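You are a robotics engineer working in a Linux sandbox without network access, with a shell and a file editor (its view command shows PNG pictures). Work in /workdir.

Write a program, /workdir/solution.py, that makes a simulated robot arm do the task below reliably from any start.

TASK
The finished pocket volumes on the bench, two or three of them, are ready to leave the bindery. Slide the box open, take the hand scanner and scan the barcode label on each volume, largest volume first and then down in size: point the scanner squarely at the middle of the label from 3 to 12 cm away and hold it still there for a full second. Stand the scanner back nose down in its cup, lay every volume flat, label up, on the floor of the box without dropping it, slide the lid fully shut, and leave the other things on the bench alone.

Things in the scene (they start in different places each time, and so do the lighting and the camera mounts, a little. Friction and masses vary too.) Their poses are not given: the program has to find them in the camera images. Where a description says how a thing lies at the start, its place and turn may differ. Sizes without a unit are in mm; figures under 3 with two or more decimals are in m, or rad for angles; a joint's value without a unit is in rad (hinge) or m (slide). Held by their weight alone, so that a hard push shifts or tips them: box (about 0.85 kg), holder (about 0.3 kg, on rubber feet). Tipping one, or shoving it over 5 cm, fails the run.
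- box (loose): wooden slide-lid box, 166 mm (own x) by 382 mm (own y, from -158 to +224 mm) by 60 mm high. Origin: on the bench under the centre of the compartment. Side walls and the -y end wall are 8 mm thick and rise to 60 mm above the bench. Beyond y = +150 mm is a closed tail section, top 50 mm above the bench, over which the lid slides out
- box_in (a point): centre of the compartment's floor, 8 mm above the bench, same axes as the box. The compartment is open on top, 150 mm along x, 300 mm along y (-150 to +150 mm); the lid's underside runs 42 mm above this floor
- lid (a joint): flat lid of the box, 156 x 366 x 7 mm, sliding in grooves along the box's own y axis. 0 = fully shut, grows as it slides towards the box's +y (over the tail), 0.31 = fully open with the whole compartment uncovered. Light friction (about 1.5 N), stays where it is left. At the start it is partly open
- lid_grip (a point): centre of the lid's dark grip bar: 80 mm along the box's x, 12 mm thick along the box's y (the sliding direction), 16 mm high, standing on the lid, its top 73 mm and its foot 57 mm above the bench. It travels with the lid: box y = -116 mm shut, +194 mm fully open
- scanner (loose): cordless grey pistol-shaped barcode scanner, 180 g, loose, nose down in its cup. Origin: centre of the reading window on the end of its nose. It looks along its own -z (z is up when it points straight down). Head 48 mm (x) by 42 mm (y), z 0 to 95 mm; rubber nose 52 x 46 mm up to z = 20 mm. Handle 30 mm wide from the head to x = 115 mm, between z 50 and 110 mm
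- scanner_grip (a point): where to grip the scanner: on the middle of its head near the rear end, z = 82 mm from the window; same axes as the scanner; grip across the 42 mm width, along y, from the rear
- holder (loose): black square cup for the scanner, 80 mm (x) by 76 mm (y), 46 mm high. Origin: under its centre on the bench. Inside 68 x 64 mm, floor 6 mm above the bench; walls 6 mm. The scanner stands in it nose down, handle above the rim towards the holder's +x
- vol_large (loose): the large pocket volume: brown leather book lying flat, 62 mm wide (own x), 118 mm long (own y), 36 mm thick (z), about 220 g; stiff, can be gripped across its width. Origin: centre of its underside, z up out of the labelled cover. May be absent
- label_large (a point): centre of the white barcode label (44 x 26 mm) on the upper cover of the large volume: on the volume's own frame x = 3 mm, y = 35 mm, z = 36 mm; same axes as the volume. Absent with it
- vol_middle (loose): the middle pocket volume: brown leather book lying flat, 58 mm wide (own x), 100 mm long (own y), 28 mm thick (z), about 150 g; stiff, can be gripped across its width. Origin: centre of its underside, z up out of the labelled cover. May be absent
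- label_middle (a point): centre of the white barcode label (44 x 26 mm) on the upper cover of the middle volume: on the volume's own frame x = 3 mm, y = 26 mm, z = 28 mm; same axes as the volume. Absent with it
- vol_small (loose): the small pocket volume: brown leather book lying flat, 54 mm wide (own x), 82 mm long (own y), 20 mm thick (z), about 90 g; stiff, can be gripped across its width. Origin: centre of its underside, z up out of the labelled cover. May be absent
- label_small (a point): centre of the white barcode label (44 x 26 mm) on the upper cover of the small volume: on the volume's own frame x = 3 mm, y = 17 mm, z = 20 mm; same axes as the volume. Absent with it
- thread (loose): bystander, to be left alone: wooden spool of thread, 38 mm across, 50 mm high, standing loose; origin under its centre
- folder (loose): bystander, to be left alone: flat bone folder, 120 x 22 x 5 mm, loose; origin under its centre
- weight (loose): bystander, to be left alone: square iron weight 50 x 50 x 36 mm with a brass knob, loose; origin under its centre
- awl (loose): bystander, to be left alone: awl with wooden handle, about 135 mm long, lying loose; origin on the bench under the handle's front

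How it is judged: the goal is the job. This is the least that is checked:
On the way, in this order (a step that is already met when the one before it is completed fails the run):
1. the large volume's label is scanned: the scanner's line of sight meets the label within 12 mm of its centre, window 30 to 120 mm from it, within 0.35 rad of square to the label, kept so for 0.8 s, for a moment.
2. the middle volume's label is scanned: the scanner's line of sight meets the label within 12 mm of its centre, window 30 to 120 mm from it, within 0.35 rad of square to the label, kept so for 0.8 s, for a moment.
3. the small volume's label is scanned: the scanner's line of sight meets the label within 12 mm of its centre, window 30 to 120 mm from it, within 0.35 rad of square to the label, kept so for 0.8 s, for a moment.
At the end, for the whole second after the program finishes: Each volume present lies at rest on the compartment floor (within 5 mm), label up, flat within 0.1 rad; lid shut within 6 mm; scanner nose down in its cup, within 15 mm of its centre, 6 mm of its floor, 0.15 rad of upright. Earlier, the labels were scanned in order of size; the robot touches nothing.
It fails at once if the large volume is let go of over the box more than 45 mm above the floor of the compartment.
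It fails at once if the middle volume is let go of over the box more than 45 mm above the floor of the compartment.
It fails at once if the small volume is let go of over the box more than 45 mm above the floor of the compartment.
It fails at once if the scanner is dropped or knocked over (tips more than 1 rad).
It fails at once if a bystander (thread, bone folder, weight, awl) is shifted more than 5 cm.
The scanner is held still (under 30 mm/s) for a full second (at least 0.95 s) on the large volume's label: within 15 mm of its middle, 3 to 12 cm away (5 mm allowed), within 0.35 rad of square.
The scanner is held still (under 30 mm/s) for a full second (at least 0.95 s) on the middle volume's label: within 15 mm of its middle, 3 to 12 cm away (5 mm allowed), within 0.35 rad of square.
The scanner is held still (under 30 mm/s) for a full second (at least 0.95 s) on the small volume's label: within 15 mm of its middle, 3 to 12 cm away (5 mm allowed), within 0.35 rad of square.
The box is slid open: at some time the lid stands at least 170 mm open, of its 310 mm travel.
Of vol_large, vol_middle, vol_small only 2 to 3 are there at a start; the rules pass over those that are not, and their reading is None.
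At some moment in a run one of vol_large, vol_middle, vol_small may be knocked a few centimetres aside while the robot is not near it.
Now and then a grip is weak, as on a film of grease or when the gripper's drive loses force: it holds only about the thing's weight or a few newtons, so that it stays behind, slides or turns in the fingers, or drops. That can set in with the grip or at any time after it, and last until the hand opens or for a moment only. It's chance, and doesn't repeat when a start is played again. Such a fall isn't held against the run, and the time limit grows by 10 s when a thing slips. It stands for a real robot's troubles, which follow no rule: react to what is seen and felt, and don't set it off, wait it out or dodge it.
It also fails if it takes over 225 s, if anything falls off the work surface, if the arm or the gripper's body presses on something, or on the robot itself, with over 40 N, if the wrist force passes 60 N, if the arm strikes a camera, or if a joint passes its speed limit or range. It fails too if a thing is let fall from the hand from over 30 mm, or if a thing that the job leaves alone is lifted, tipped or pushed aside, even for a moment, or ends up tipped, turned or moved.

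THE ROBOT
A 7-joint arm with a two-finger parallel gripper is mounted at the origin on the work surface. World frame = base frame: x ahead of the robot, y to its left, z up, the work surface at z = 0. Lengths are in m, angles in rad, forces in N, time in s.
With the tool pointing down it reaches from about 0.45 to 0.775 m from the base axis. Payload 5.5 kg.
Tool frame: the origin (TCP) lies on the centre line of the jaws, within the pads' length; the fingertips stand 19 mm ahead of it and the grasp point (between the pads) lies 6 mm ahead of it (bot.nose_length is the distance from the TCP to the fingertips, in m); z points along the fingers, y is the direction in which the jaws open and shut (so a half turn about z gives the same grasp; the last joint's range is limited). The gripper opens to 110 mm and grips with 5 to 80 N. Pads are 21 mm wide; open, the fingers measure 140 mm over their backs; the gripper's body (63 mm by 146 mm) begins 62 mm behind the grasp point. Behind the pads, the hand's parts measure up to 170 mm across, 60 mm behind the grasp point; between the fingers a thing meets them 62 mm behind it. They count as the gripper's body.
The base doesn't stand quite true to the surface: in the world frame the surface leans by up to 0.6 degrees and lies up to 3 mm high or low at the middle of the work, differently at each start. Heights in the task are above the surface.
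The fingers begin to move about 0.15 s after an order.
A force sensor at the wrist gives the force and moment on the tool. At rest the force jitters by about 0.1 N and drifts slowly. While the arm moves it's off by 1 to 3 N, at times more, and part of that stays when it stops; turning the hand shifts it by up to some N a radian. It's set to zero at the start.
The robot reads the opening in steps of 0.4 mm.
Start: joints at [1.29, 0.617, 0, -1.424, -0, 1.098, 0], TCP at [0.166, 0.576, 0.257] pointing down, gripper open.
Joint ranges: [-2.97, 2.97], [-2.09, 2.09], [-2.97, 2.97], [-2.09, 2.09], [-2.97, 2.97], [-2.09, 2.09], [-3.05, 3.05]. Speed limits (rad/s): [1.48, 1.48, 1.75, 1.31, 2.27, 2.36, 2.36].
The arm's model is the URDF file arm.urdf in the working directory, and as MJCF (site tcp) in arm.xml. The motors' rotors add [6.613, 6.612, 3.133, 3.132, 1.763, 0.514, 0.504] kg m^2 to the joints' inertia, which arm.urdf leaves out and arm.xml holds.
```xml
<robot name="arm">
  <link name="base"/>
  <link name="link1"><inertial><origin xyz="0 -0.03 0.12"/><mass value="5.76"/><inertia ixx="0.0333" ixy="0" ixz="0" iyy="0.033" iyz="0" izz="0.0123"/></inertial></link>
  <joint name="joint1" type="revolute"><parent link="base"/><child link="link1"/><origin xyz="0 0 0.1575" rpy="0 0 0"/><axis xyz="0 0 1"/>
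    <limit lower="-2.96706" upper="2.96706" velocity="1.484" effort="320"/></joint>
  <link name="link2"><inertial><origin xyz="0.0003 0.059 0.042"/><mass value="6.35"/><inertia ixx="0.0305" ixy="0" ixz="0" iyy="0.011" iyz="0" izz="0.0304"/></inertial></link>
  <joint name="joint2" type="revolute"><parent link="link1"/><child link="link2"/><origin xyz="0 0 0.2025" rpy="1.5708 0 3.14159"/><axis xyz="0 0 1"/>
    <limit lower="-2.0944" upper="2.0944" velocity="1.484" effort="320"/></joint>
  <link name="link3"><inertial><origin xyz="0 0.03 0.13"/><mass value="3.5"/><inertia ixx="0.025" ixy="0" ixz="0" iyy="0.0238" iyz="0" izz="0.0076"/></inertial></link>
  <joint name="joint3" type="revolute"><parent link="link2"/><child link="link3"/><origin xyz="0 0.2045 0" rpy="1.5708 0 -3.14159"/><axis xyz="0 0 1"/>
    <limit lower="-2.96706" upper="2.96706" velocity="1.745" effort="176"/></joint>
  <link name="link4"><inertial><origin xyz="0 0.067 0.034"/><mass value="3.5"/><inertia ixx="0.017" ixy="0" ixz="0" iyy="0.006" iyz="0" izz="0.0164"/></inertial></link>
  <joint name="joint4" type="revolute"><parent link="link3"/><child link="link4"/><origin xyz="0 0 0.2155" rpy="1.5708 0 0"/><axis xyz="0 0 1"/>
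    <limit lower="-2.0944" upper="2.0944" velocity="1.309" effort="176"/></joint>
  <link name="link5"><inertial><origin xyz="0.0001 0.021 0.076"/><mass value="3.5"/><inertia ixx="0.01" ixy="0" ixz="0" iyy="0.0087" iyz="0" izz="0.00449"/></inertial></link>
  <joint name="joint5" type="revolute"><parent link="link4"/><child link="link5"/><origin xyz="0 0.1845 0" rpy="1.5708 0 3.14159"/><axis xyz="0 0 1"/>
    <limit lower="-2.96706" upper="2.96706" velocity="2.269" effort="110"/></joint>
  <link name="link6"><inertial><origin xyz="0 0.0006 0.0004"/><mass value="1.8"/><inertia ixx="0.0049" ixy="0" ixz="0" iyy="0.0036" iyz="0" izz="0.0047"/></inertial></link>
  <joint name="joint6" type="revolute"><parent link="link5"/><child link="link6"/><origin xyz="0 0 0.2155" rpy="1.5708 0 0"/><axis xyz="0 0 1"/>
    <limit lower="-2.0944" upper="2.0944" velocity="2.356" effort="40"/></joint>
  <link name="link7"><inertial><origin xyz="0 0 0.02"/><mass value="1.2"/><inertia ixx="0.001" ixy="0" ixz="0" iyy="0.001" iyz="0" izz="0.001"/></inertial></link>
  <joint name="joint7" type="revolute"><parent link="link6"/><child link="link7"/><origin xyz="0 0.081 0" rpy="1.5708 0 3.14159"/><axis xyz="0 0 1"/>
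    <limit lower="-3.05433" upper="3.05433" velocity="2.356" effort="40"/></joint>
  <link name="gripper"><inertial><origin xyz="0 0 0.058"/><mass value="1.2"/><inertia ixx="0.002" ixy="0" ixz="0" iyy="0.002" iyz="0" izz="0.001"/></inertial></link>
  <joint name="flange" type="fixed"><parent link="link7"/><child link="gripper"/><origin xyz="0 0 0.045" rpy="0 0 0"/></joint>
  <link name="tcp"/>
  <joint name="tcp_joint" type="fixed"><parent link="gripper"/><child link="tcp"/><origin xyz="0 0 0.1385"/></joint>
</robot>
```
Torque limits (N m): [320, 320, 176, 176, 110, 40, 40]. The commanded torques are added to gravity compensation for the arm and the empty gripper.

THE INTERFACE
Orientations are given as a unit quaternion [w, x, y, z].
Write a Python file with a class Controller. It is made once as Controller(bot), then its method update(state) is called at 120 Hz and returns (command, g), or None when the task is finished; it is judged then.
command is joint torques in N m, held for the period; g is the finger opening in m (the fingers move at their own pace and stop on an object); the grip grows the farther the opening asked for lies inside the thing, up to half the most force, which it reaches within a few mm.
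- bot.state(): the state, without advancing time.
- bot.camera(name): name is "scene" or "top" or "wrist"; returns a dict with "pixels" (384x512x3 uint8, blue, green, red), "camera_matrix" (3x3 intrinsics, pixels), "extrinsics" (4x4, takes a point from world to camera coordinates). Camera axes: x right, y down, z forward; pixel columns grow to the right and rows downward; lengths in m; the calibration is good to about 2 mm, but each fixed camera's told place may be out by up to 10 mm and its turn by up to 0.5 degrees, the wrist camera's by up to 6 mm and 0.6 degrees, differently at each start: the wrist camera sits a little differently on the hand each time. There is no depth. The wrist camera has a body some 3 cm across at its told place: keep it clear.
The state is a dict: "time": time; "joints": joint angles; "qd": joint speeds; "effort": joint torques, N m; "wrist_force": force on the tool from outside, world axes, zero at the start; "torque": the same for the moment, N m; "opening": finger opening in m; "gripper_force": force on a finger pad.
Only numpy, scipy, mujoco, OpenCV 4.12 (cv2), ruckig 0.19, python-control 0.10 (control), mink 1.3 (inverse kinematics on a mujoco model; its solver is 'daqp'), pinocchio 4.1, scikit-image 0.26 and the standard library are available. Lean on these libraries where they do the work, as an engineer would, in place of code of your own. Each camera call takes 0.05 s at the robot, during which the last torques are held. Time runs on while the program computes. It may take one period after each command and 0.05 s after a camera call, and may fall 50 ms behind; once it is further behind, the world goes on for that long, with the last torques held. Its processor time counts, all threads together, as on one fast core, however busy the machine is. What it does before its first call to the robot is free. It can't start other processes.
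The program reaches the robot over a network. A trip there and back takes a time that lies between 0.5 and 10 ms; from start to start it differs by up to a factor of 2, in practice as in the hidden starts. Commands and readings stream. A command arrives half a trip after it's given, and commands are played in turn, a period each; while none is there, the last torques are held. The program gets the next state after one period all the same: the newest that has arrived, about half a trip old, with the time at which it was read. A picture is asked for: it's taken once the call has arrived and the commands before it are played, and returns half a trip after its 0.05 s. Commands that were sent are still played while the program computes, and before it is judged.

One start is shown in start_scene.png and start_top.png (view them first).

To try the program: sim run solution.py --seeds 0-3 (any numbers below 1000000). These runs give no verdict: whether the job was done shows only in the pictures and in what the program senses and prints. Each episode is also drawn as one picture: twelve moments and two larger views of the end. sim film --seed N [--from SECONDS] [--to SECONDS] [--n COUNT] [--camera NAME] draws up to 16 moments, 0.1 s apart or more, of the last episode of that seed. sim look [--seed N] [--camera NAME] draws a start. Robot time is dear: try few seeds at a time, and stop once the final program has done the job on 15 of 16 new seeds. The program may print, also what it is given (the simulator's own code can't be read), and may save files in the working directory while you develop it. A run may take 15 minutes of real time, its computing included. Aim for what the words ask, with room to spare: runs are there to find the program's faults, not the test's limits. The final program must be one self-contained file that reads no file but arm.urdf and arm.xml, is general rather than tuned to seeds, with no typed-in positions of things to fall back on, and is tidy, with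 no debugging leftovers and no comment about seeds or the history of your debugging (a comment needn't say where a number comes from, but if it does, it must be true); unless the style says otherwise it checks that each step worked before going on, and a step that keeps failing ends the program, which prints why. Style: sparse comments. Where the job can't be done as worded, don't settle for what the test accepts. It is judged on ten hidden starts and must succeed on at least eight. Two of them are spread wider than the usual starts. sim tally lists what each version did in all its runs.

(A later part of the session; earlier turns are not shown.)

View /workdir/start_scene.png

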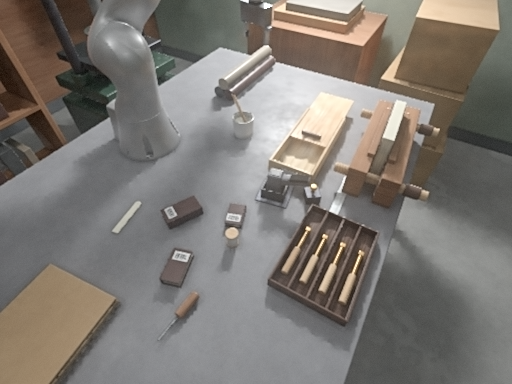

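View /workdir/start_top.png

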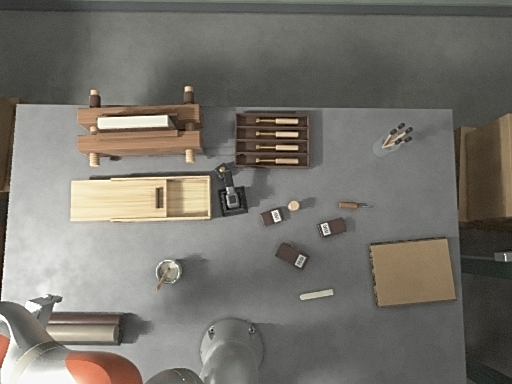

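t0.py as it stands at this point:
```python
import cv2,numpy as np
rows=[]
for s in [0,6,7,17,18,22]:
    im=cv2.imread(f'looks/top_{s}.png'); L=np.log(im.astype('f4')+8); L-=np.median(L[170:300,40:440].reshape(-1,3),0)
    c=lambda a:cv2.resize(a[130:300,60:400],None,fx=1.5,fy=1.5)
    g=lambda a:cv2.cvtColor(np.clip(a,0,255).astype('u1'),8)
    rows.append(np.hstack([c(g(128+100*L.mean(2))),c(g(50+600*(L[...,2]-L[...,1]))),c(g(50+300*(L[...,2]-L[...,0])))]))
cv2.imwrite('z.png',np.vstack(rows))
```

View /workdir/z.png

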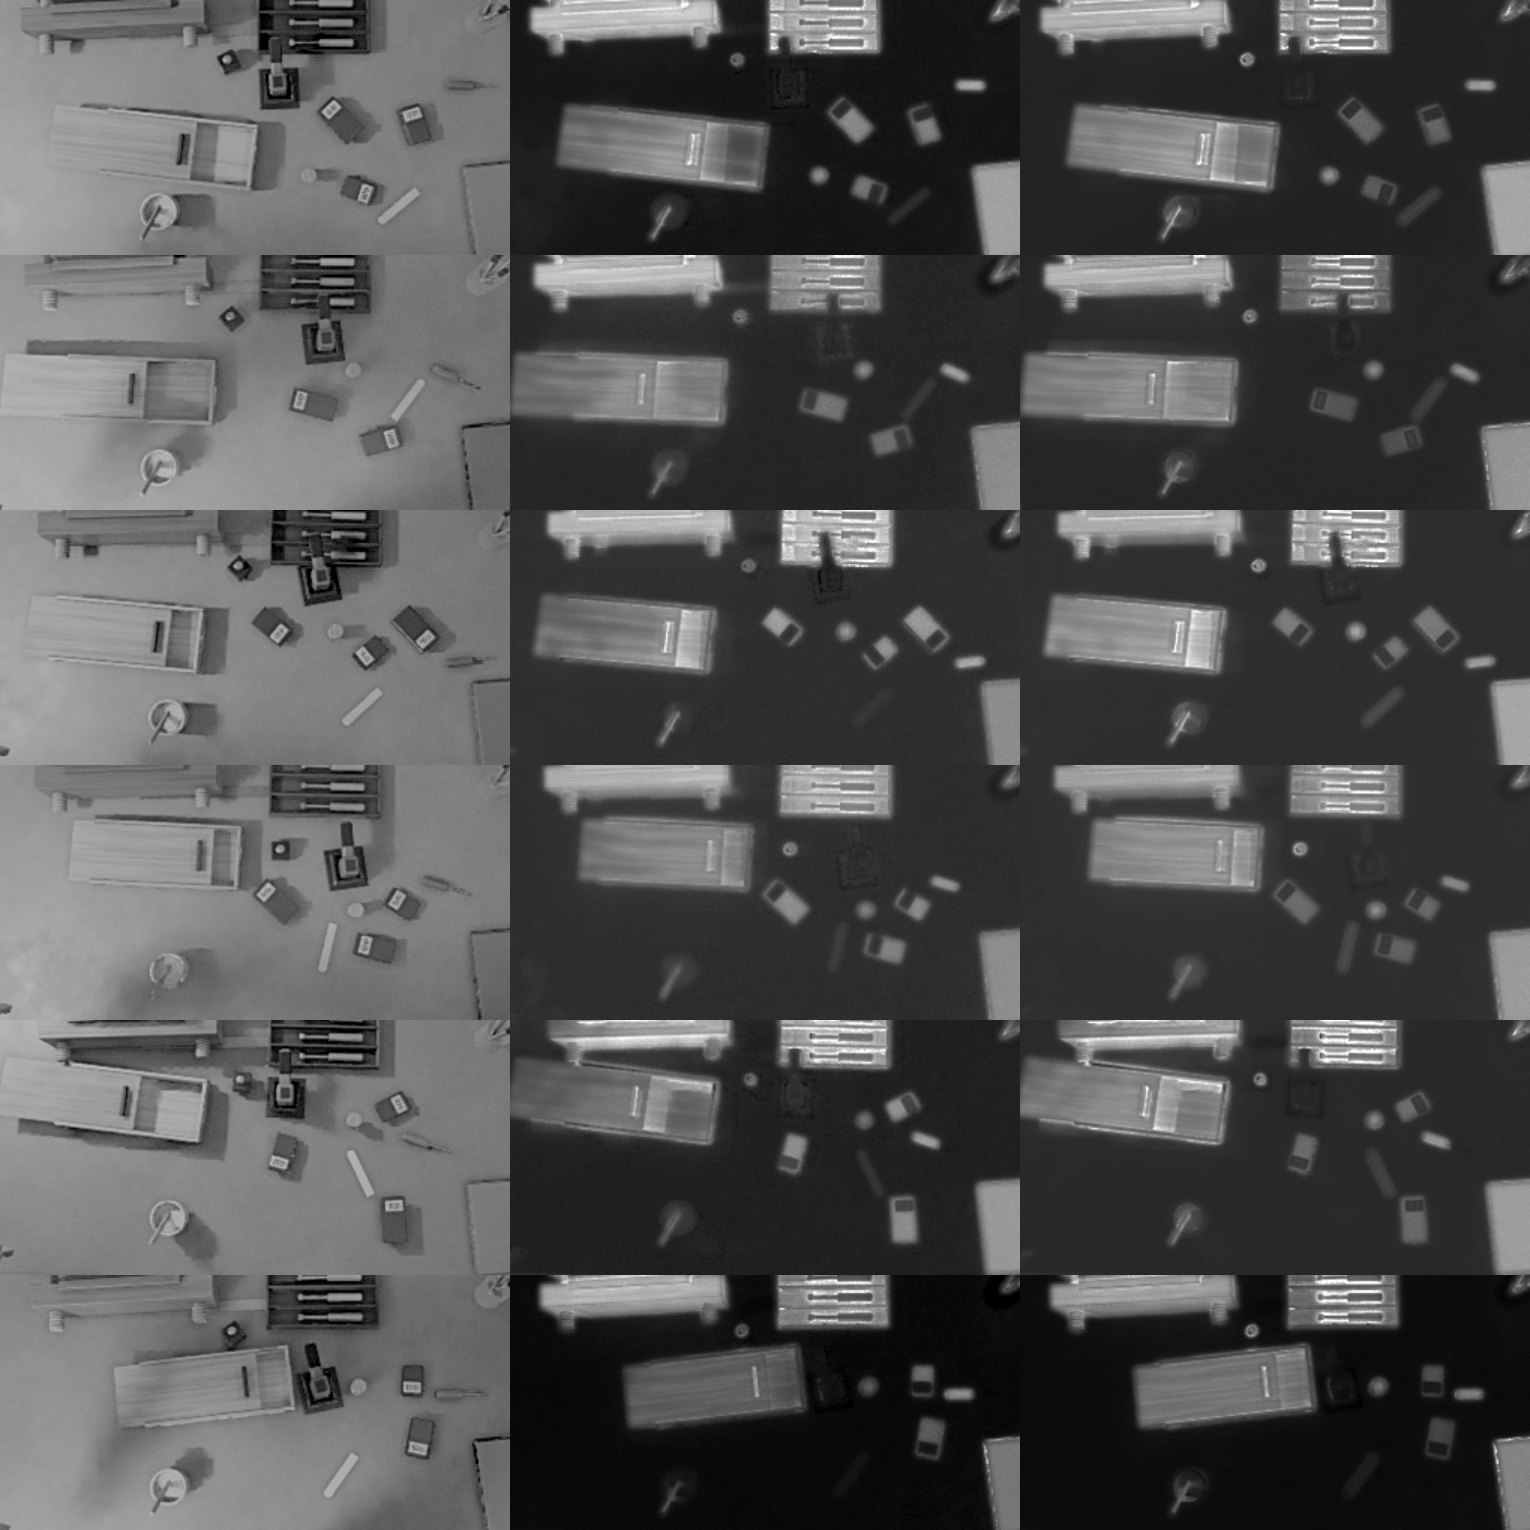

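```bash
cd /workdir; ls src looks | head -8; cat > src/b_models.py <<'EOF'
# ---------------------------------------------------------------- what things look like

LIGHT, WARM = 0, 1
Block = namedtuple("Block", "pose half channel sign")


def block(size, centre, channel=LIGHT, sign=0, pitch=0.0):
    """A cuboid that is higher (+1), lower (-1) or just other (0) than its surroundings in a channel."""
    return Block(frame(*centre, ry=pitch), np.array(size) / 2, channel, sign)


def hidden_by(part, points, eye):
    local = inverse(part.pose)
    start = apply(local, points)
    ray = apply(local, eye) - start + 1e-12
    a, b = (-part.half - start) / ray, (part.half - start) / ray
    return np.maximum(np.minimum(a, b).max(1), 0.01) < np.maximum(a, b).min(1)


def outline(shape, eye, step):
    """Visible silhouette samples: rows of point, tangent, block centre, channel, sign, block index."""
    rows = []
    for index, part in enumerate(shape):
        if part.channel is None:
            continue
        local_eye = apply(inverse(part.pose), eye)
        edges = []
        for i, sj, sk in product(range(3), (-1, 1), (-1, 1)):
            j, k = (i + 1) % 3, (i + 2) % 3
            if (sj * local_eye[j] > part.half[j]) == (sk * local_eye[k] > part.half[k]):
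                continue
            count = min(int(1.7 * part.half[i] / step), 24)
            edge = np.zeros((count, 12))
            edge[:, i] = np.linspace(-0.8, 0.8, count) * part.half[i]
            edge[:, j], edge[:, k] = sj * part.half[j], sk * part.half[k]
            edge[:, 3:] = *part.pose[:3, i], *part.pose[:3, 3], part.channel, part.sign, index
            edges.append(edge)
        edges = np.vstack(edges)
        edges[:, :3] = apply(part.pose, edges[:, :3])
        for other in shape:
            if other is not part:
                edges = edges[~hidden_by(other, edges[:, :3], eye)]
        rows.append(edges)
    return np.vstack(rows)


LABEL = (0.044, 0.026, 0.0)


class Volume:
    def __init__(self, name, width, length, thickness, label_y):
        self.name, self.width, self.length, self.thickness = name, width, length, thickness
        self.label = frame(0.003, label_y, thickness)
        self.shape = [block(LABEL, self.label[:3, 3], LIGHT, 1),
                      block((width, length, thickness), (0, 0, thickness / 2), WARM, 1)]


VOLUMES = [Volume("large volume", 0.062, 0.118, 0.036, 0.035),
           Volume("middle volume", 0.058, 0.100, 0.028, 0.026),
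           Volume("small volume", 0.054, 0.082, 0.020, 0.017)]

BOX_HEIGHT, BOX_FLOOR, BOX_END = 0.060, 0.008, -0.158
BOX_INSIDE = np.array([0.075, 0.150])
BAR_SHUT, BAR_THICKNESS, LID_TRAVEL = -0.116, 0.012, 0.310
BAR = [block((0.080, BAR_THICKNESS, 0.016), (0, BAR_SHUT, 0.065), LIGHT, -1)]


def box_shape(lid):
    return [block((0.166, 0.382, BOX_HEIGHT), (0, 0.033, BOX_HEIGHT / 2), WARM, 1),
            block((0.156, 0.366, 0.014), (0, 0.033 + lid, 0.057), None)]


CUP_FLOOR, CUP_HEIGHT = 0.006, 0.046
CUP = [block((0.104, 0.100, 0.004), (0, 0, 0.002), LIGHT, -1),
       block((0.080, 0.076, CUP_HEIGHT), (0, 0, CUP_HEIGHT / 2), None),
       block((0.145, 0.050, 0.060), (0.045, 0, 0.082), None)]
SCANNER = [block((0.030, 0.026, 0.0), (0, 0, 0.0955), LIGHT, -1),
           block((0.060, 0.032, 0.030), (0.078, 0, 0.085), LIGHT, -1, pitch=-0.26),
           block((0.048, 0.042, 0.075), (0, 0, 0.0575), LIGHT, 0),
           block((0.052, 0.046, 0.020), (0, 0, 0.010), LIGHT, -1),
           block((0.030, 0.028, 0.026), (0.034, 0, 0.073), None, pitch=-0.26)]


EOF
cat > src/c_vision.py <<'EOF'
# ---------------------------------------------------------------- pictures

def sample(image, pixels):
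    """Bilinear values at an array of pixel positions of shape (rows, columns, 2)."""
    return cv2.remap(image, pixels.astype(np.float32), None, cv2.INTER_LINEAR, borderMode=cv2.BORDER_CONSTANT)


def commonest(values):
    counts, bins = np.histogram(values, 100, (-0.25, 0.25))
    return float(bins[np.convolve(counts, np.ones(5), "same").argmax()])


class View:
    """A picture as log brightness and log red/blue, which shadows leave unchanged."""

    def __init__(self, shot, correction=np.eye(4)):
        self.pixels = shot["pixels"]
        self.matrix = np.array(shot["camera_matrix"])
        self.told = inverse(np.array(shot["extrinsics"]))
        self.pose = self.told @ correction
        blue, green, red = cv2.split(cv2.log(self.pixels.astype(np.float32) + 8))
        warm = red - blue
        self.channels = cv2.merge([(blue + green + red) / 3, 2.5 * (warm - commonest(warm[::4, ::4]))])
        self.clear = np.pad(np.ones(np.array(warm.shape) - 8, np.float32), 4)
        self.slopes = {}

    def to_pixels(self, local):
        return local[..., :2] / np.maximum(local[..., 2:], 1e-3) * self.matrix.diagonal()[:2] + self.matrix[:2, 2]

    def project(self, points):
        return self.to_pixels(apply(inverse(self.pose), points))

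    def on_plane(self, pixels, z):
        rays = np.c_[pixels, np.ones(len(pixels))] @ inverse(self.matrix).T @ self.pose[:3, :3].T
        return self.pose[:3, 3] + rays * (z - self.pose[2, 3]) / rays[:, 2:]

    def mask_hand(self, tcp, opening):
        parts = [((-0.013, 0.013), (side * (opening / 2 - 0.003), side * (opening / 2 + 0.018)), (-0.06, 0.022))
                 for side in (-1, 1)]
        for extent in parts + [((-0.033, 0.033), (-0.085, 0.085), (-0.07, -0.053))]:
            corners = self.project(apply(tcp, list(product(*extent))))
            cv2.fillConvexPoly(self.clear, cv2.convexHull(corners.astype(np.int32)), 0)

    def slope(self, blur):
        """Step height across edges: x and y components for the two channels."""
        if blur not in self.slopes:
            smooth = cv2.GaussianBlur(self.channels, (0, 0), blur)
            parts = [cv2.Sobel(smooth, -1, dx, 1 - dx, scale=np.hypot(blur, 1) * 2.5 / 8) for dx in (1, 0)]
            self.slopes[blur] = cv2.merge(parts) * self.clear[..., None]
        return self.slopes[blur]

    def samples(self, shape, pose, step):
        return outline(shape, apply(inverse(pose), self.pose[:3, 3]), step)

    def trace(self, rows, poses):
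        """Pixels and inward normals of outline samples for a stack of poses."""
        local = inverse(self.pose) @ poses
        points = np.vstack([rows[:, :3], rows[:, :3] + 1e-3 * rows[:, 3:6], rows[:, 6:9]])
        seen = self.to_pixels(points @ local[:, :3, :3].transpose(0, 2, 1) + local[:, None, :3, 3])
        pixels, ahead, centre = np.split(seen.astype(np.float32), 3, axis=1)
        nx, ny = pixels[..., 1] - ahead[..., 1], ahead[..., 0] - pixels[..., 0]
        inward = centre - pixels
        scale = np.sign(nx * inward[..., 0] + ny * inward[..., 1]) / (np.sqrt(nx * nx + ny * ny) + 1e-9)
        return pixels, np.stack([nx * scale, ny * scale], -1)


# ---------------------------------------------------------------- outline fitting

Edges = namedtuple("Edges", "view points pixels normals found part")
Fit = namedtuple("Fit", "pose quality")


def signed(steps, sign):
    return np.where(sign == 0, np.abs(steps), steps * sign)


def find_edges(view, shape, pose, reach):
    """The strongest edge of the right kind within `reach` pixels of each outline sample."""
    rows = view.samples(shape, pose, 0.003)
    pixels, normals = view.trace(rows, pose[None])
    keep = sample(view.clear, pixels)[0] > 0.99
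    rows, pixels, normals = rows[keep], pixels[0, keep], normals[0, keep]
    if not len(rows):
        return Edges(view, rows[:, :3], pixels, normals, np.zeros(0, bool), rows[:, 11])
    offsets = np.arange(-reach - 1.5, reach + 1.75, 0.5)
    across = pixels[:, None] + offsets[:, None] * normals[:, None]
    along = normals[:, None, ::-1] * (1, -1)
    profile = sum(sample(view.channels, across + k * along) for k in (-1, 0, 1)) / 3
    profile = np.where(rows[:, 9:10] == WARM, profile[..., WARM], profile[..., LIGHT])
    linear = np.exp(profile - profile.mean(1, keepdims=True))
    profile = np.where(rows[:, 9:10] == WARM, profile, linear)
    steps = signed(profile[:, 4:] - profile[:, :-4], rows[:, 10:11])
    offsets = offsets[3:-3]
    before, peak, after = steps[:, :-2], steps[:, 1:-1], steps[:, 2:]
    merit = peak * (peak >= before) * (peak >= after) * np.exp(-0.5 * (offsets / reach) ** 2)
    best = np.arange(len(rows)), merit.argmax(1)
    fraction = (after - before)[best] / np.maximum((2 * peak - before - after)[best], 1e-6)
    shift = offsets[best[1]] + 0.25 * np.clip(fraction, -1, 1)
    return Edges(view, rows[:, :3], pixels + shift[:, None] * normals, normals, merit[best] > 0.09, rows[:, 11])


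def misfit(edges, pose):
    return ((edges.view.project(apply(pose, edges.points)) - edges.pixels) * edges.normals).sum(1)


def quality(views, shape, pose):
    """Share of the visible outline that lies on an edge."""
    matches = [find_edges(view, shape, pose, 2.5) for view in views]
    hits = np.concatenate([edges.found & (np.abs(misfit(edges, pose)) < 1.7) for edges in matches])
    return hits.sum() / max(len(hits), 30)


def refine(views, shape, pose, spread, reaches=(4, 2.5, 2)):
    """Least-squares fit of the outline; `spread` is the prior's width on the pose's own six axes."""
    spread = np.array(spread, float)
    axes = np.diag(spread)[spread > 0]
    change = np.zeros(len(axes))

    def residuals(u):
        moved = pose @ frame(*u @ axes)
        return np.concatenate([misfit(edges, moved)[edges.found] for edges in matches] + [u / 3] * 9)

    for reach in reaches:
        matches = [find_edges(view, shape, pose @ frame(*change @ axes), reach) for view in views]
        change = least_squares(residuals, change, loss="cauchy", f_scale=0.8, max_nfev=8).x
    pose = pose @ frame(*change @ axes)
    return Fit(pose, quality(views, shape, pose))


def search(views, shape, pose, spread, count=300, blurs=(5, 5, 3, 3, 1.5)):
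    """Cross-entropy search for the pose whose outline best follows the edges, then `refine`."""
    rng = np.random.default_rng(0)
    spread = np.array(spread, float)
    tries = rng.normal(size=(count, 6)) * spread
    tries[0] = 0
    best = pose
    for stage, blur in enumerate(blurs):
        moves = np.tile(np.eye(4), (count, 1, 1))
        moves[:, :3, :3], moves[:, :3, 3] = Rotation.from_rotvec(tries[:, 3:]).as_matrix(), tries[:, :3]
        score = np.zeros(count)
        for view in views:
            rows = view.samples(shape, best, 0.007)
            pixels, normals = view.trace(rows, pose @ moves)
            slope = sample(view.slope(blur), pixels)
            steps = slope[..., :2] * normals[..., :1] + slope[..., 2:] * normals[..., 1:]
            steps = signed(np.where(rows[:, 9] == WARM, steps[..., WARM], steps[..., LIGHT]), rows[:, 10])
            score += np.tanh(steps / 0.35).sum(1)
        order = np.argsort(-score)[:count // 25]
        best, elite = pose @ moves[order[0]], tries[order]
        tries = elite[rng.integers(len(elite), size=count)] + rng.normal(size=(count, 6)) * spread * 0.3 * 0.6 ** stage
        tries[:len(elite)] = elite
    return refine(views, shape, best, spread)


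def best_of(fits):
    return max(fits, key=lambda fit: fit.quality, default=Fit(np.eye(4), 0.0))


def find_labels(view):
    """Corners, anticlockwise from above, of the bright barred quadrilaterals set in brown."""
    grey = cv2.extractChannel(view.pixels, 0)
    labels = []
    for threshold in range(60, 240, 18):
        contours, _ = cv2.findContours((grey > threshold).astype(np.uint8), cv2.RETR_LIST, cv2.CHAIN_APPROX_SIMPLE)
        for contour in contours:
            area = -cv2.contourArea(contour, oriented=True)
            if not 300 < area < 20000:
                continue
            hull = cv2.convexHull(contour, clockwise=True)
            quad = cv2.approxPolyDP(hull, 0.04 * cv2.arcLength(hull, True), True)[:, 0].astype(np.float32)
            centre = quad.mean(0)
            if len(quad) != 4 or area < 0.85 * cv2.contourArea(hull):
                continue
            if any(np.linalg.norm(centre - other.mean(0)) < 10 for other in labels):
                continue
            rim = np.linspace(quad, np.roll(quad, 1, 0), 8).reshape(-1, 2) - centre
            inside = sample(view.channels, centre + np.linspace(0.1, 0.6, 6)[:, None, None] * rim)
            margin, outside = np.median(sample(view.channels, centre + np.array([0.88 * rim, 1.22 * rim])), axis=1)
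            if (inside[..., LIGHT].std() > 0.12 and margin[LIGHT] > outside[LIGHT] + 0.2
                    and margin[LIGHT] > inside[..., LIGHT].mean() + 0.1 and outside[WARM] > margin[WARM] + 0.08):
                labels.append(quad.astype(float))
    return labels


def lying_poses(view, quad, volume, z):
    """The two poses of a volume lying flat at height z that put its label on the quadrilateral."""
    corners = view.on_plane(quad, z + volume.thickness)
    a, b, c, d = corners
    side = max(b - a + c - d, d - a + c - b, key=np.linalg.norm)
    return [frame(*corners.mean(0), rz=bearing(side) + turn) @ inverse(volume.label) for turn in (0, np.pi)]


def leaning_poses(view, quad, volume):
    """Poses at any tilt that put the volume's label on the quadrilateral."""
    corners = np.array([(-1, -1, 0), (1, -1, 0), (1, 1, 0), (-1, 1, 0)]) * np.array(LABEL) / 2
    poses = []
    for shift in range(4):
        _, turns, places, errors = cv2.solvePnPGeneric(corners, np.roll(quad, shift, 0), view.matrix, None,
                                                       flags=cv2.SOLVEPNP_IPPE)
        poses += [view.pose @ frame(*place.ravel(), *turn.ravel()) @ inverse(volume.label)
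                  for turn, place, error in zip(turns, places, np.ravel(errors)) if error < 1.5]
    return [pose for pose in poses if tilt_of(pose) < 1.2]


def calibrate(views, volume, poses):
    """Wrist camera correction and the volume's fit, from the poses it seems to have in several views."""
    matches = [find_edges(view, volume.shape, pose, 2.5) for view, pose in zip(views, poses)]
    mount_spread, pose_spread = np.repeat([0.003, 0.005], 3), np.array([0.02, 0.02, 0.004, 0.008, 0.008, 0.1])

    def settle(u):
        correction = frame(*u[:6] * mount_spread)
        for view in views:
            view.pose = view.told @ correction
        return correction, level(poses[0]) @ frame(*u[6:] * pose_spread)

    def residuals(u):
        moved = settle(u)[1]
        return np.concatenate([(misfit(edges, moved) * np.where(edges.part == 0, 1, 0.3))[edges.found]
                               for edges in matches] + [u / 4] * 9)

    rough = least_squares(residuals, np.zeros(12), max_nfev=4).x
    correction, pose = settle(least_squares(residuals, rough, loss="cauchy", f_scale=0.5, max_nfev=10).x)
    return correction, Fit(pose, min(quality([view], volume.shape[:1], pose) for view in views))


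# ---------------------------------------------------------------- maps of the bench

class Chart:
    """A grid on a horizontal plane; rows run along its x axis and columns along its y axis."""

    def __init__(self, pose, low, high, cell):
        self.pose, self.low, self.cell = pose, np.array(low), cell
        self.x, self.y = np.mgrid[low[0]:high[0]:cell, low[1]:high[1]:cell]

    def picture(self, view, z):
        pixels = view.project(apply(self.pose, np.dstack([self.x, self.y, np.full_like(self.x, z)])))
        light, warm = cv2.split(sample(view.channels, pixels))
        seen = sample(view.clear, pixels) > 0.99
        bench = seen & (np.abs(warm) < 0.15)
        return (light - np.median(light[bench] if bench.any() else light)) * seen, warm * seen

    def place(self, index, z=0.0, yaw=0.0):
        return self.pose @ frame(*(self.low + self.cell * np.array(index)), z, rz=yaw)

    def cells(self, points):
        """Column and row of world points."""
        return ((apply(inverse(self.pose), points)[..., :2] - self.low) / self.cell)[..., ::-1]

    def footprint(self, pose, half_x, half_y):
        local = apply(inverse(level(pose)) @ self.pose, np.dstack([self.x, self.y, 0 * self.x]))
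        return (np.abs(local[..., 0]) < half_x) & (np.abs(local[..., 1]) < half_y)

    def match(self, terms, radius, yaws):
        """Best score and yaw per cell. A term is an image, a weight and a region's test on x and y."""
        count = round(radius / self.cell)
        u, v = np.mgrid[-count:count + 1, -count:count + 1] * self.cell
        scores = np.zeros((len(yaws), *self.x.shape), np.float32)
        for score, yaw in zip(scores, yaws):
            x, y = u * np.cos(yaw) + v * np.sin(yaw), v * np.cos(yaw) - u * np.sin(yaw)
            for image, weight, region in terms:
                kernel = region(x, y).astype(np.float32)
                score += cv2.filter2D(image.astype(np.float32), -1, kernel * weight / kernel.sum())
        return scores.max(0), yaws[scores.argmax(0)]


BENCH = Chart(np.eye(4), (0.10, -0.76), (0.86, 0.76), 0.004)
IN_REACH = np.abs(np.hypot(BENCH.x, BENCH.y) - 0.56) < 0.27


def ramp(values, low, high):
    return np.clip((values - low) / (high - low), 0, 1)


def rectangle(half_x, half_y, at_x=0.0, at_y=0.0):
    return lambda x, y: (np.abs(x - at_x) < half_x) & (np.abs(y - at_y) < half_y)


def between(outer, inner):
    return lambda x, y: outer(x, y) & ~inner(x, y)


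def turns(count, span=2 * np.pi):
    return np.arange(count) * span / count


def peak(score):
    return np.unravel_index(np.where(IN_REACH, score, -9).argmax(), score.shape)


def spot_labels(view):
    """Rough poses of whatever looks like a label on a brown cover, likeliest first."""
    light, warm = BENCH.picture(view, 0.028)
    brown = ramp(warm, 0.1, 0.25) * ramp(light, -0.05, -0.25)
    white = ramp(light - cv2.medianBlur(light, 5) + light - cv2.blur(light, (15, 15)), 0.0, 0.3) * ramp(warm, 0.5, 0.3)
    cover = rectangle(0.027, 0.042, -0.003, -0.018)
    score, yaw = BENCH.match([(white, 1, rectangle(0.020, 0.011)),
                              (brown, 1, between(cover, rectangle(0.025, 0.016))),
                              (brown, -1, between(rectangle(0.050, 0.045), rectangle(0.040, 0.1, 0, -0.065)))],
                             0.068, turns(24))
    spots = []
    while len(spots) < 5 and score[index := peak(score)] > 0.95:
        spots.append(Fit(BENCH.place(index, 0.028, yaw[index]), score[index]))
        score[BENCH.footprint(spots[-1].pose @ frame(y=-0.03), 0.042, 0.075)] = 0
    return spots


def spot_cup(view):
    """Rough pose of the cup, turned the way the scanner's handle points."""
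    def black(z):
        light, warm = BENCH.picture(view, z)
        return ramp(light, -0.2, -0.7) * ramp(warm, 0.35, 0.15)

    plate, low = rectangle(0.050, 0.050), black(0.01)
    score, yaw = BENCH.match([(low, 1, between(plate, rectangle(0.028, 0.028))),
                              (low, -0.7, between(rectangle(0.066, 0.066), plate))], 0.096, turns(12, np.pi / 2))
    index = peak(score)
    high = black(0.10)
    return max((BENCH.place(index, 0, yaw[index] + turn) for turn in turns(4)),
               key=lambda pose: high[BENCH.footprint(pose @ frame(0.085), 0.025, 0.014)].mean()
               - 0.7 * high[BENCH.footprint(pose @ frame(0.085), 0.025, 0.035)].mean())


def spot_box(view):
    """Rough pose of the box and opening of its lid, from the dark bar on light wood."""
    light, warm = BENCH.picture(view, BOX_HEIGHT)
    wood = ramp(warm, 0.2, 0.45)
    pale = wood * ramp(light, -0.35, -0.05)
    groove = wood * ramp(cv2.morphologyEx(light, cv2.MORPH_BLACKHAT, np.ones((9, 9))), 0.2, 0.7)
    score, yaw = BENCH.match([(groove, 1, rectangle(0.040, 0.006)),
                              (pale - groove, 1.5, between(rectangle(0.072, 0.030), rectangle(0.046, 0.013)))],
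                             0.08, turns(24, np.pi))
    index = peak(score)

    def lid_match(pose):
        middle = pose @ frame(y=0.12)
        inner = BENCH.footprint(middle, 0.081, 0.2)
        return pale[inner].mean() - 0.5 * wood[BENCH.footprint(middle, 0.1, 0.2) & ~inner].mean()

    bar = max((BENCH.place(index, 0, yaw[index] + turn + trim)
               for turn in turns(2) for trim in np.linspace(-0.16, 0.16, 17)), key=lid_match)
    strip = Chart(bar, (-0.06, -0.38), (0.06, -0.03), 0.002)
    bare = np.flatnonzero(np.median(strip.picture(view, BOX_HEIGHT)[1], axis=0) < 0.3)
    end = strip.y[0, bare[-1] if len(bare) else 0]
    lid = float(np.clip(BOX_END - BAR_SHUT - end, 0, LID_TRAVEL))
    return bar @ frame(y=-BAR_SHUT - lid), lid


EOF
cat > tl.py <<'EOF'
import glob,pickle,time
exec(''.join(open(f).read() for f in sorted(glob.glob('src/[abc]_*.py'))))
np.set_printoptions(precision=4,suppress=True,linewidth=160)
def draw(im,view,shape,pose,col=(0,255,0),k=1):
    r=view.samples(shape,pose,.003); p,_=view.trace(r,pose[None])
    for q in p[0]: cv2.circle(im,tuple(int(v) for v in np.clip(np.round((q+.5)*k-.5),-9999,9999)),0 if k<2 else 1,col,-1)
def grid(ims,n):
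    ims=list(ims)+[ims[0]*0]*(-len(ims)%n); return np.vstack([np.hstack(ims[i:i+n]) for i in range(0,len(ims),n)])
def vec(T): return np.r_[T[:3,3],Rotation.from_matrix(T[:3,:3]).as_rotvec()]
EOF
cat > t1.py <<'EOF'
from tl import *
shot=pickle.load(open('data/probe73497.pkl','rb'))[1][0]
ims=[];R=[];B=[];C=[]
for s in range(120):
    v=View(dict(shot,pixels=cv2.imread(f'looks/top_{s}.png')))
    t=time.time(); L=spot_labels(v); t1=time.time(); c=spot_cup(v); t2=time.time(); b,lid=spot_box(v); t3=time.time()
    print(s,[round(float(l.quality),2) for l in L],end='; ')
    R+=[np.hypot(*(l.pose@frame(y=-.026))[:2,3]) for l in L]; B.append([*b[:2,3],yaw_of(b),lid]); C.append([*c[:2,3],yaw_of(c)])
    im=v.pixels.copy()
    for l in L: draw(im,v,VOLUMES[1].shape[1:],l.pose@inverse(VOLUMES[1].label))
    draw(im,v,CUP,c,(0,255,255)); draw(im,v,SCANNER[1:2],c,(0,0,255)); draw(im,v,box_shape(lid),b,(255,0,0))
    ims.append(im[130:300,90:400])
print(t1-t,t2-t1,t3-t2); print(np.sort(R)[[0,1,2,5,10,-10,-3,-1]],np.sort(B,0)[[0,1,2,-3,-2,-1]],np.sort(C,0)[[0,1,2,-3,-2,-1]],sep='\n')
cv2.imwrite('z.png',grid(ims[:45],5))
EOF
python t1.py
```

View /workdir/z.png

```text
looks:
scene_0.png
scene_1.png
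scene_10.png
scene_11.png
scene_12.png
scene_13.png
scene_14.png
0 [1.84, 1.79, 1.69, 1.56, 1.52]; 1 [1.86, 1.78, 1.72, 1.39, 1.37]; 2 [1.85, 1.83, 1.72, 1.46, 1.43]; 3 [1.85, 1.79, 1.69, 1.54, 1.48]; 4 [1.75, 1.73, 1.47, 1.35, 1.34]; 5 [1.79, 1.78, 1.76, 1.53, 1.48]; 6 [1.75, 1.69, 1.43, 1.35, 1.28]; 7 [1.88, 1.84, 1.81, 1.6, 1.43]; 8 [1.81, 1.8, 1.77, 1.53, 1.53]; 9 [1.82, 1.74, 1.43, 1.42, 1.42]; 10 [1.89, 1.81, 1.73, 1.42, 1.37]; 11 [1.83, 1.7, 1.49, 1.37, 1.31]; 12 [1.85, 1.81, 1.74, 1.43, 1.28]; 13 [1.79, 1.73, 1.73, 1.39, 1.32]; 14 [1.85, 1.83, 1.77, 1.48, 1.4]; 15 [1.82, 1.63, 1.38, 1.28, 1.23]; 16 [1.84, 1.83, 1.75, 1.55, 1.47]; 17 [1.82, 1.76, 1.75, 1.37, 1.36]; 18 [1.84, 1.81, 1.77, 1.38, 1.36]; 19 [1.8, 1.64, 1.61, 1.44, 1.33]; 20 [1.83, 1.76, 1.75, 1.45, 1.37]; 21 [1.78, 1.74, 1.43, 1.4, 1.4]; 22 [1.82, 1.77, 1.48, 1.33, 1.29]; 23 [1.79, 1.76, 1.75, 1.58, 1.47]; 24 [1.85, 1.81, 1.75, 1.42, 1.4]; 25 [1.81, 1.61, 1.42, 1.36, 1.26]; 26 [1.84, 1.77, 1.44, 1.33, 1.31]; 27 [1.85, 1.85, 1.79, 1.42, 1.38]; 28 [1.81, 1.81, 1.44, 1.43, 1.35]; 29 [1.8, 1.76, 1.51, 1.41, 1.38]; 30 [1.81, 1.78, 1.73, 1.49, 1.42]; 31 [1.91, 1.83, 1.54, 1.42, 1.29]; 32 [1.91, 1.85, 1.63, 1.57, 1.49]; 33 [1.81, 1.75, 1.52, 1.41, 1.33]; 34 [1.74, 1.66, 1.65, 1.45, 1.38]; 35 [1.77, 1.75, 1.75, 1.61, 1.34]; 36 [1.82, 1.78, 1.73, 1.43, 1.34]; 37 [1.87, 1.81, 1.55, 1.44, 1.43]; 38 [1.86, 1.78, 1.73, 1.35, 1.35]; 39 [1.71, 1.61, 1.5, 1.47, 1.45]; 40 [1.78, 1.64, 1.59, 1.5, 1.49]; 41 [1.76, 1.75, 1.48, 1.43, 1.33]; 42 [1.76, 1.75, 1.69, 1.27, 1.26]; 43 [1.94, 1.83, 1.82, 1.66, 1.31]; 44 [1.84, 1.77, 1.47, 1.46, 1.36]; 45 [1.82, 1.77, 1.44, 1.32, 1.29]; 46 [1.8, 1.66, 1.56, 1.43, 1.34]; 47 [1.84, 1.81, 1.76, 1.47, 1.45]; 48 [1.85, 1.85, 1.81, 1.51, 1.46]; 49 [1.84, 1.81, 1.72, 1.41, 1.39]; 50 [1.88, 1.84, 1.42, 1.34, 1.32]; 51 [1.86, 1.81, 1.55, 1.43, 1.4]; 52 [1.84, 1.8, 1.41, 1.4, 1.39]; 53 [1.79, 1.77, 1.54, 1.29, 1.27]; 54 [1.68, 1.65, 1.48, 1.33, 1.33]; 55 [1.8, 1.76, 1.47, 1.44, 1.42]; 56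 [1.89, 1.73, 1.59, 1.41, 1.34]; 57 [1.8, 1.71, 1.47, 1.33, 1.32]; 58 [1.76, 1.62, 1.44, 1.32, 1.25]; 59 [1.82, 1.81, 1.47, 1.37, 1.36]; 60 [1.86, 1.82, 1.65, 1.37, 1.26]; 61 [1.86, 1.8, 1.79, 1.62, 1.36]; 62 [1.83, 1.8, 1.48, 1.4, 1.4]; 63 [1.78, 1.77, 1.69, 1.4, 1.32]; 64 [1.76, 1.66, 1.43, 1.42, 1.39]; 65 [1.78, 1.75, 1.47, 1.29, 1.28]; 66 [1.8, 1.79, 1.77, 1.51, 1.41]; 67 [1.84, 1.66, 1.49, 1.44, 1.34]; 68 [1.88, 1.77, 1.52, 1.36, 1.29]; 69 [1.84, 1.84, 1.76, 1.39, 1.33]; 70 [1.8, 1.77, 1.69, 1.39, 1.3]; 71 [1.72, 1.4, 1.21, 1.13, 1.11]; 72 [1.81, 1.8, 1.73, 1.38, 1.34]; 73 [1.88, 1.7, 1.46, 1.45, 1.45]; 74 [1.86, 1.85, 1.84, 1.41, 1.41]; 75 [1.88, 1.8, 1.69, 1.5, 1.47]; 76 [1.89, 1.83, 1.52, 1.42, 1.35]; 77 [1.85, 1.85, 1.81, 1.53, 1.46]; 78 [1.85, 1.81, 1.73, 1.37, 1.36]; 79 [1.77, 1.69, 1.68, 1.19, 1.18]; 80 [1.94, 1.81, 1.73, 1.41, 1.33]; 81 [1.85, 1.82, 1.7, 1.28, 1.23]; 82 [1.83, 1.82, 1.78, 1.5, 1.41]; 83 [1.78, 1.78, 1.61, 1.43, 1.41]; 84 [1.93, 1.82, 1.81, 1.5, 1.42]; 85 [1.84, 1.77, 1.64, 1.45, 1.42]; 86 [1.82, 1.8, 1.73, 1.38, 1.28]; 87 [1.85, 1.78, 1.55, 1.35, 1.35]; 88 [1.82, 1.81, 1.36, 1.33, 1.29]; 89 [1.81, 1.79, 1.69, 1.49, 1.47]; 90 [1.8, 1.76, 1.7, 1.64, 1.41]; 91 [1.88, 1.85, 1.82, 1.43, 1.33]; 92 [1.79, 1.78, 1.75, 1.45, 1.37]; 93 [1.78, 1.57, 1.46, 1.24, 1.18]; 94 [1.83, 1.8, 1.77, 1.44, 1.43]; 95 [1.82, 1.77, 1.74, 1.42, 1.4]; 96 [1.8, 1.78, 1.73, 1.52, 1.47]; 97 [1.82, 1.62, 1.46, 1.34, 1.26]; 98 [1.77, 1.67, 1.45, 1.35, 1.25]; 99 [1.87, 1.8, 1.73, 1.56, 1.52]; 100 [1.83, 1.76, 1.43, 1.3, 1.25]; 101 [1.84, 1.76, 1.47, 1.47, 1.44]; 102 [1.84, 1.77, 1.62, 1.44, 1.35]; 103 [1.86, 1.8, 1.79, 1.43, 1.32]; 104 [1.79, 1.78, 1.5, 1.42, 1.39]; 105 [1.89, 1.81, 1.58, 1.53, 1.5]; 106 [1.88, 1.65, 1.51, 1.44, 1.43]; 107 [1.81, 1.8, 1.52, 1.48, 1.44]; 108 [1.79, 1.75, 1.72, 1.44, 1.43]; 109 [1.84, 1.82, 1.63, 1.41, 1.3]; 110 [1.83, 1.81, 1.66, 1.5, 1.41]; 111 [1.87, 1.87, 1.51, 1.41, 1.37]; 112 [1.83, 1.82, 1.49, 1.42, 1.37]; 113 [1.82, 1.81, 1.7, 1.47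, 1.33]; 114 [1.82, 1.78, 1.78, 1.32, 1.3]; 115 [1.83, 1.62, 1.52, 1.43, 1.37]; 116 [1.74, 1.73, 1.71, 1.34, 1.3]; 117 [1.79, 1.78, 1.52, 1.43, 1.42]; 118 [1.87, 1.84, 1.42, 1.41, 1.37]; 119 [1.85, 1.82, 1.79, 1.54, 1.47]; 0.24730420112609863 0.10440587997436523 0.2241048812866211
[0.3806 0.3908 0.4029 0.4148 0.4345 0.8242 0.8349 0.8462]
[[ 0.4553  0.0215 -0.1509  0.038 ]
 [ 0.4554  0.054  -0.1509  0.04  ]
 [ 0.4567  0.0618 -0.1309  0.042 ]
 [ 0.64    0.3059  0.1309  0.176 ]
 [ 0.644   0.3097  0.1309  0.178 ]
 [ 0.664   0.3158  0.1309  0.178 ]]
[[ 0.504  -0.248  -0.2618]
 [ 0.52   -0.244  -0.2618]
 [ 0.524  -0.24   -0.2618]
 [ 0.676   0.012   0.2618]
 [ 0.676   0.012   0.3927]
 [ 0.68    0.028   0.3927]]
```

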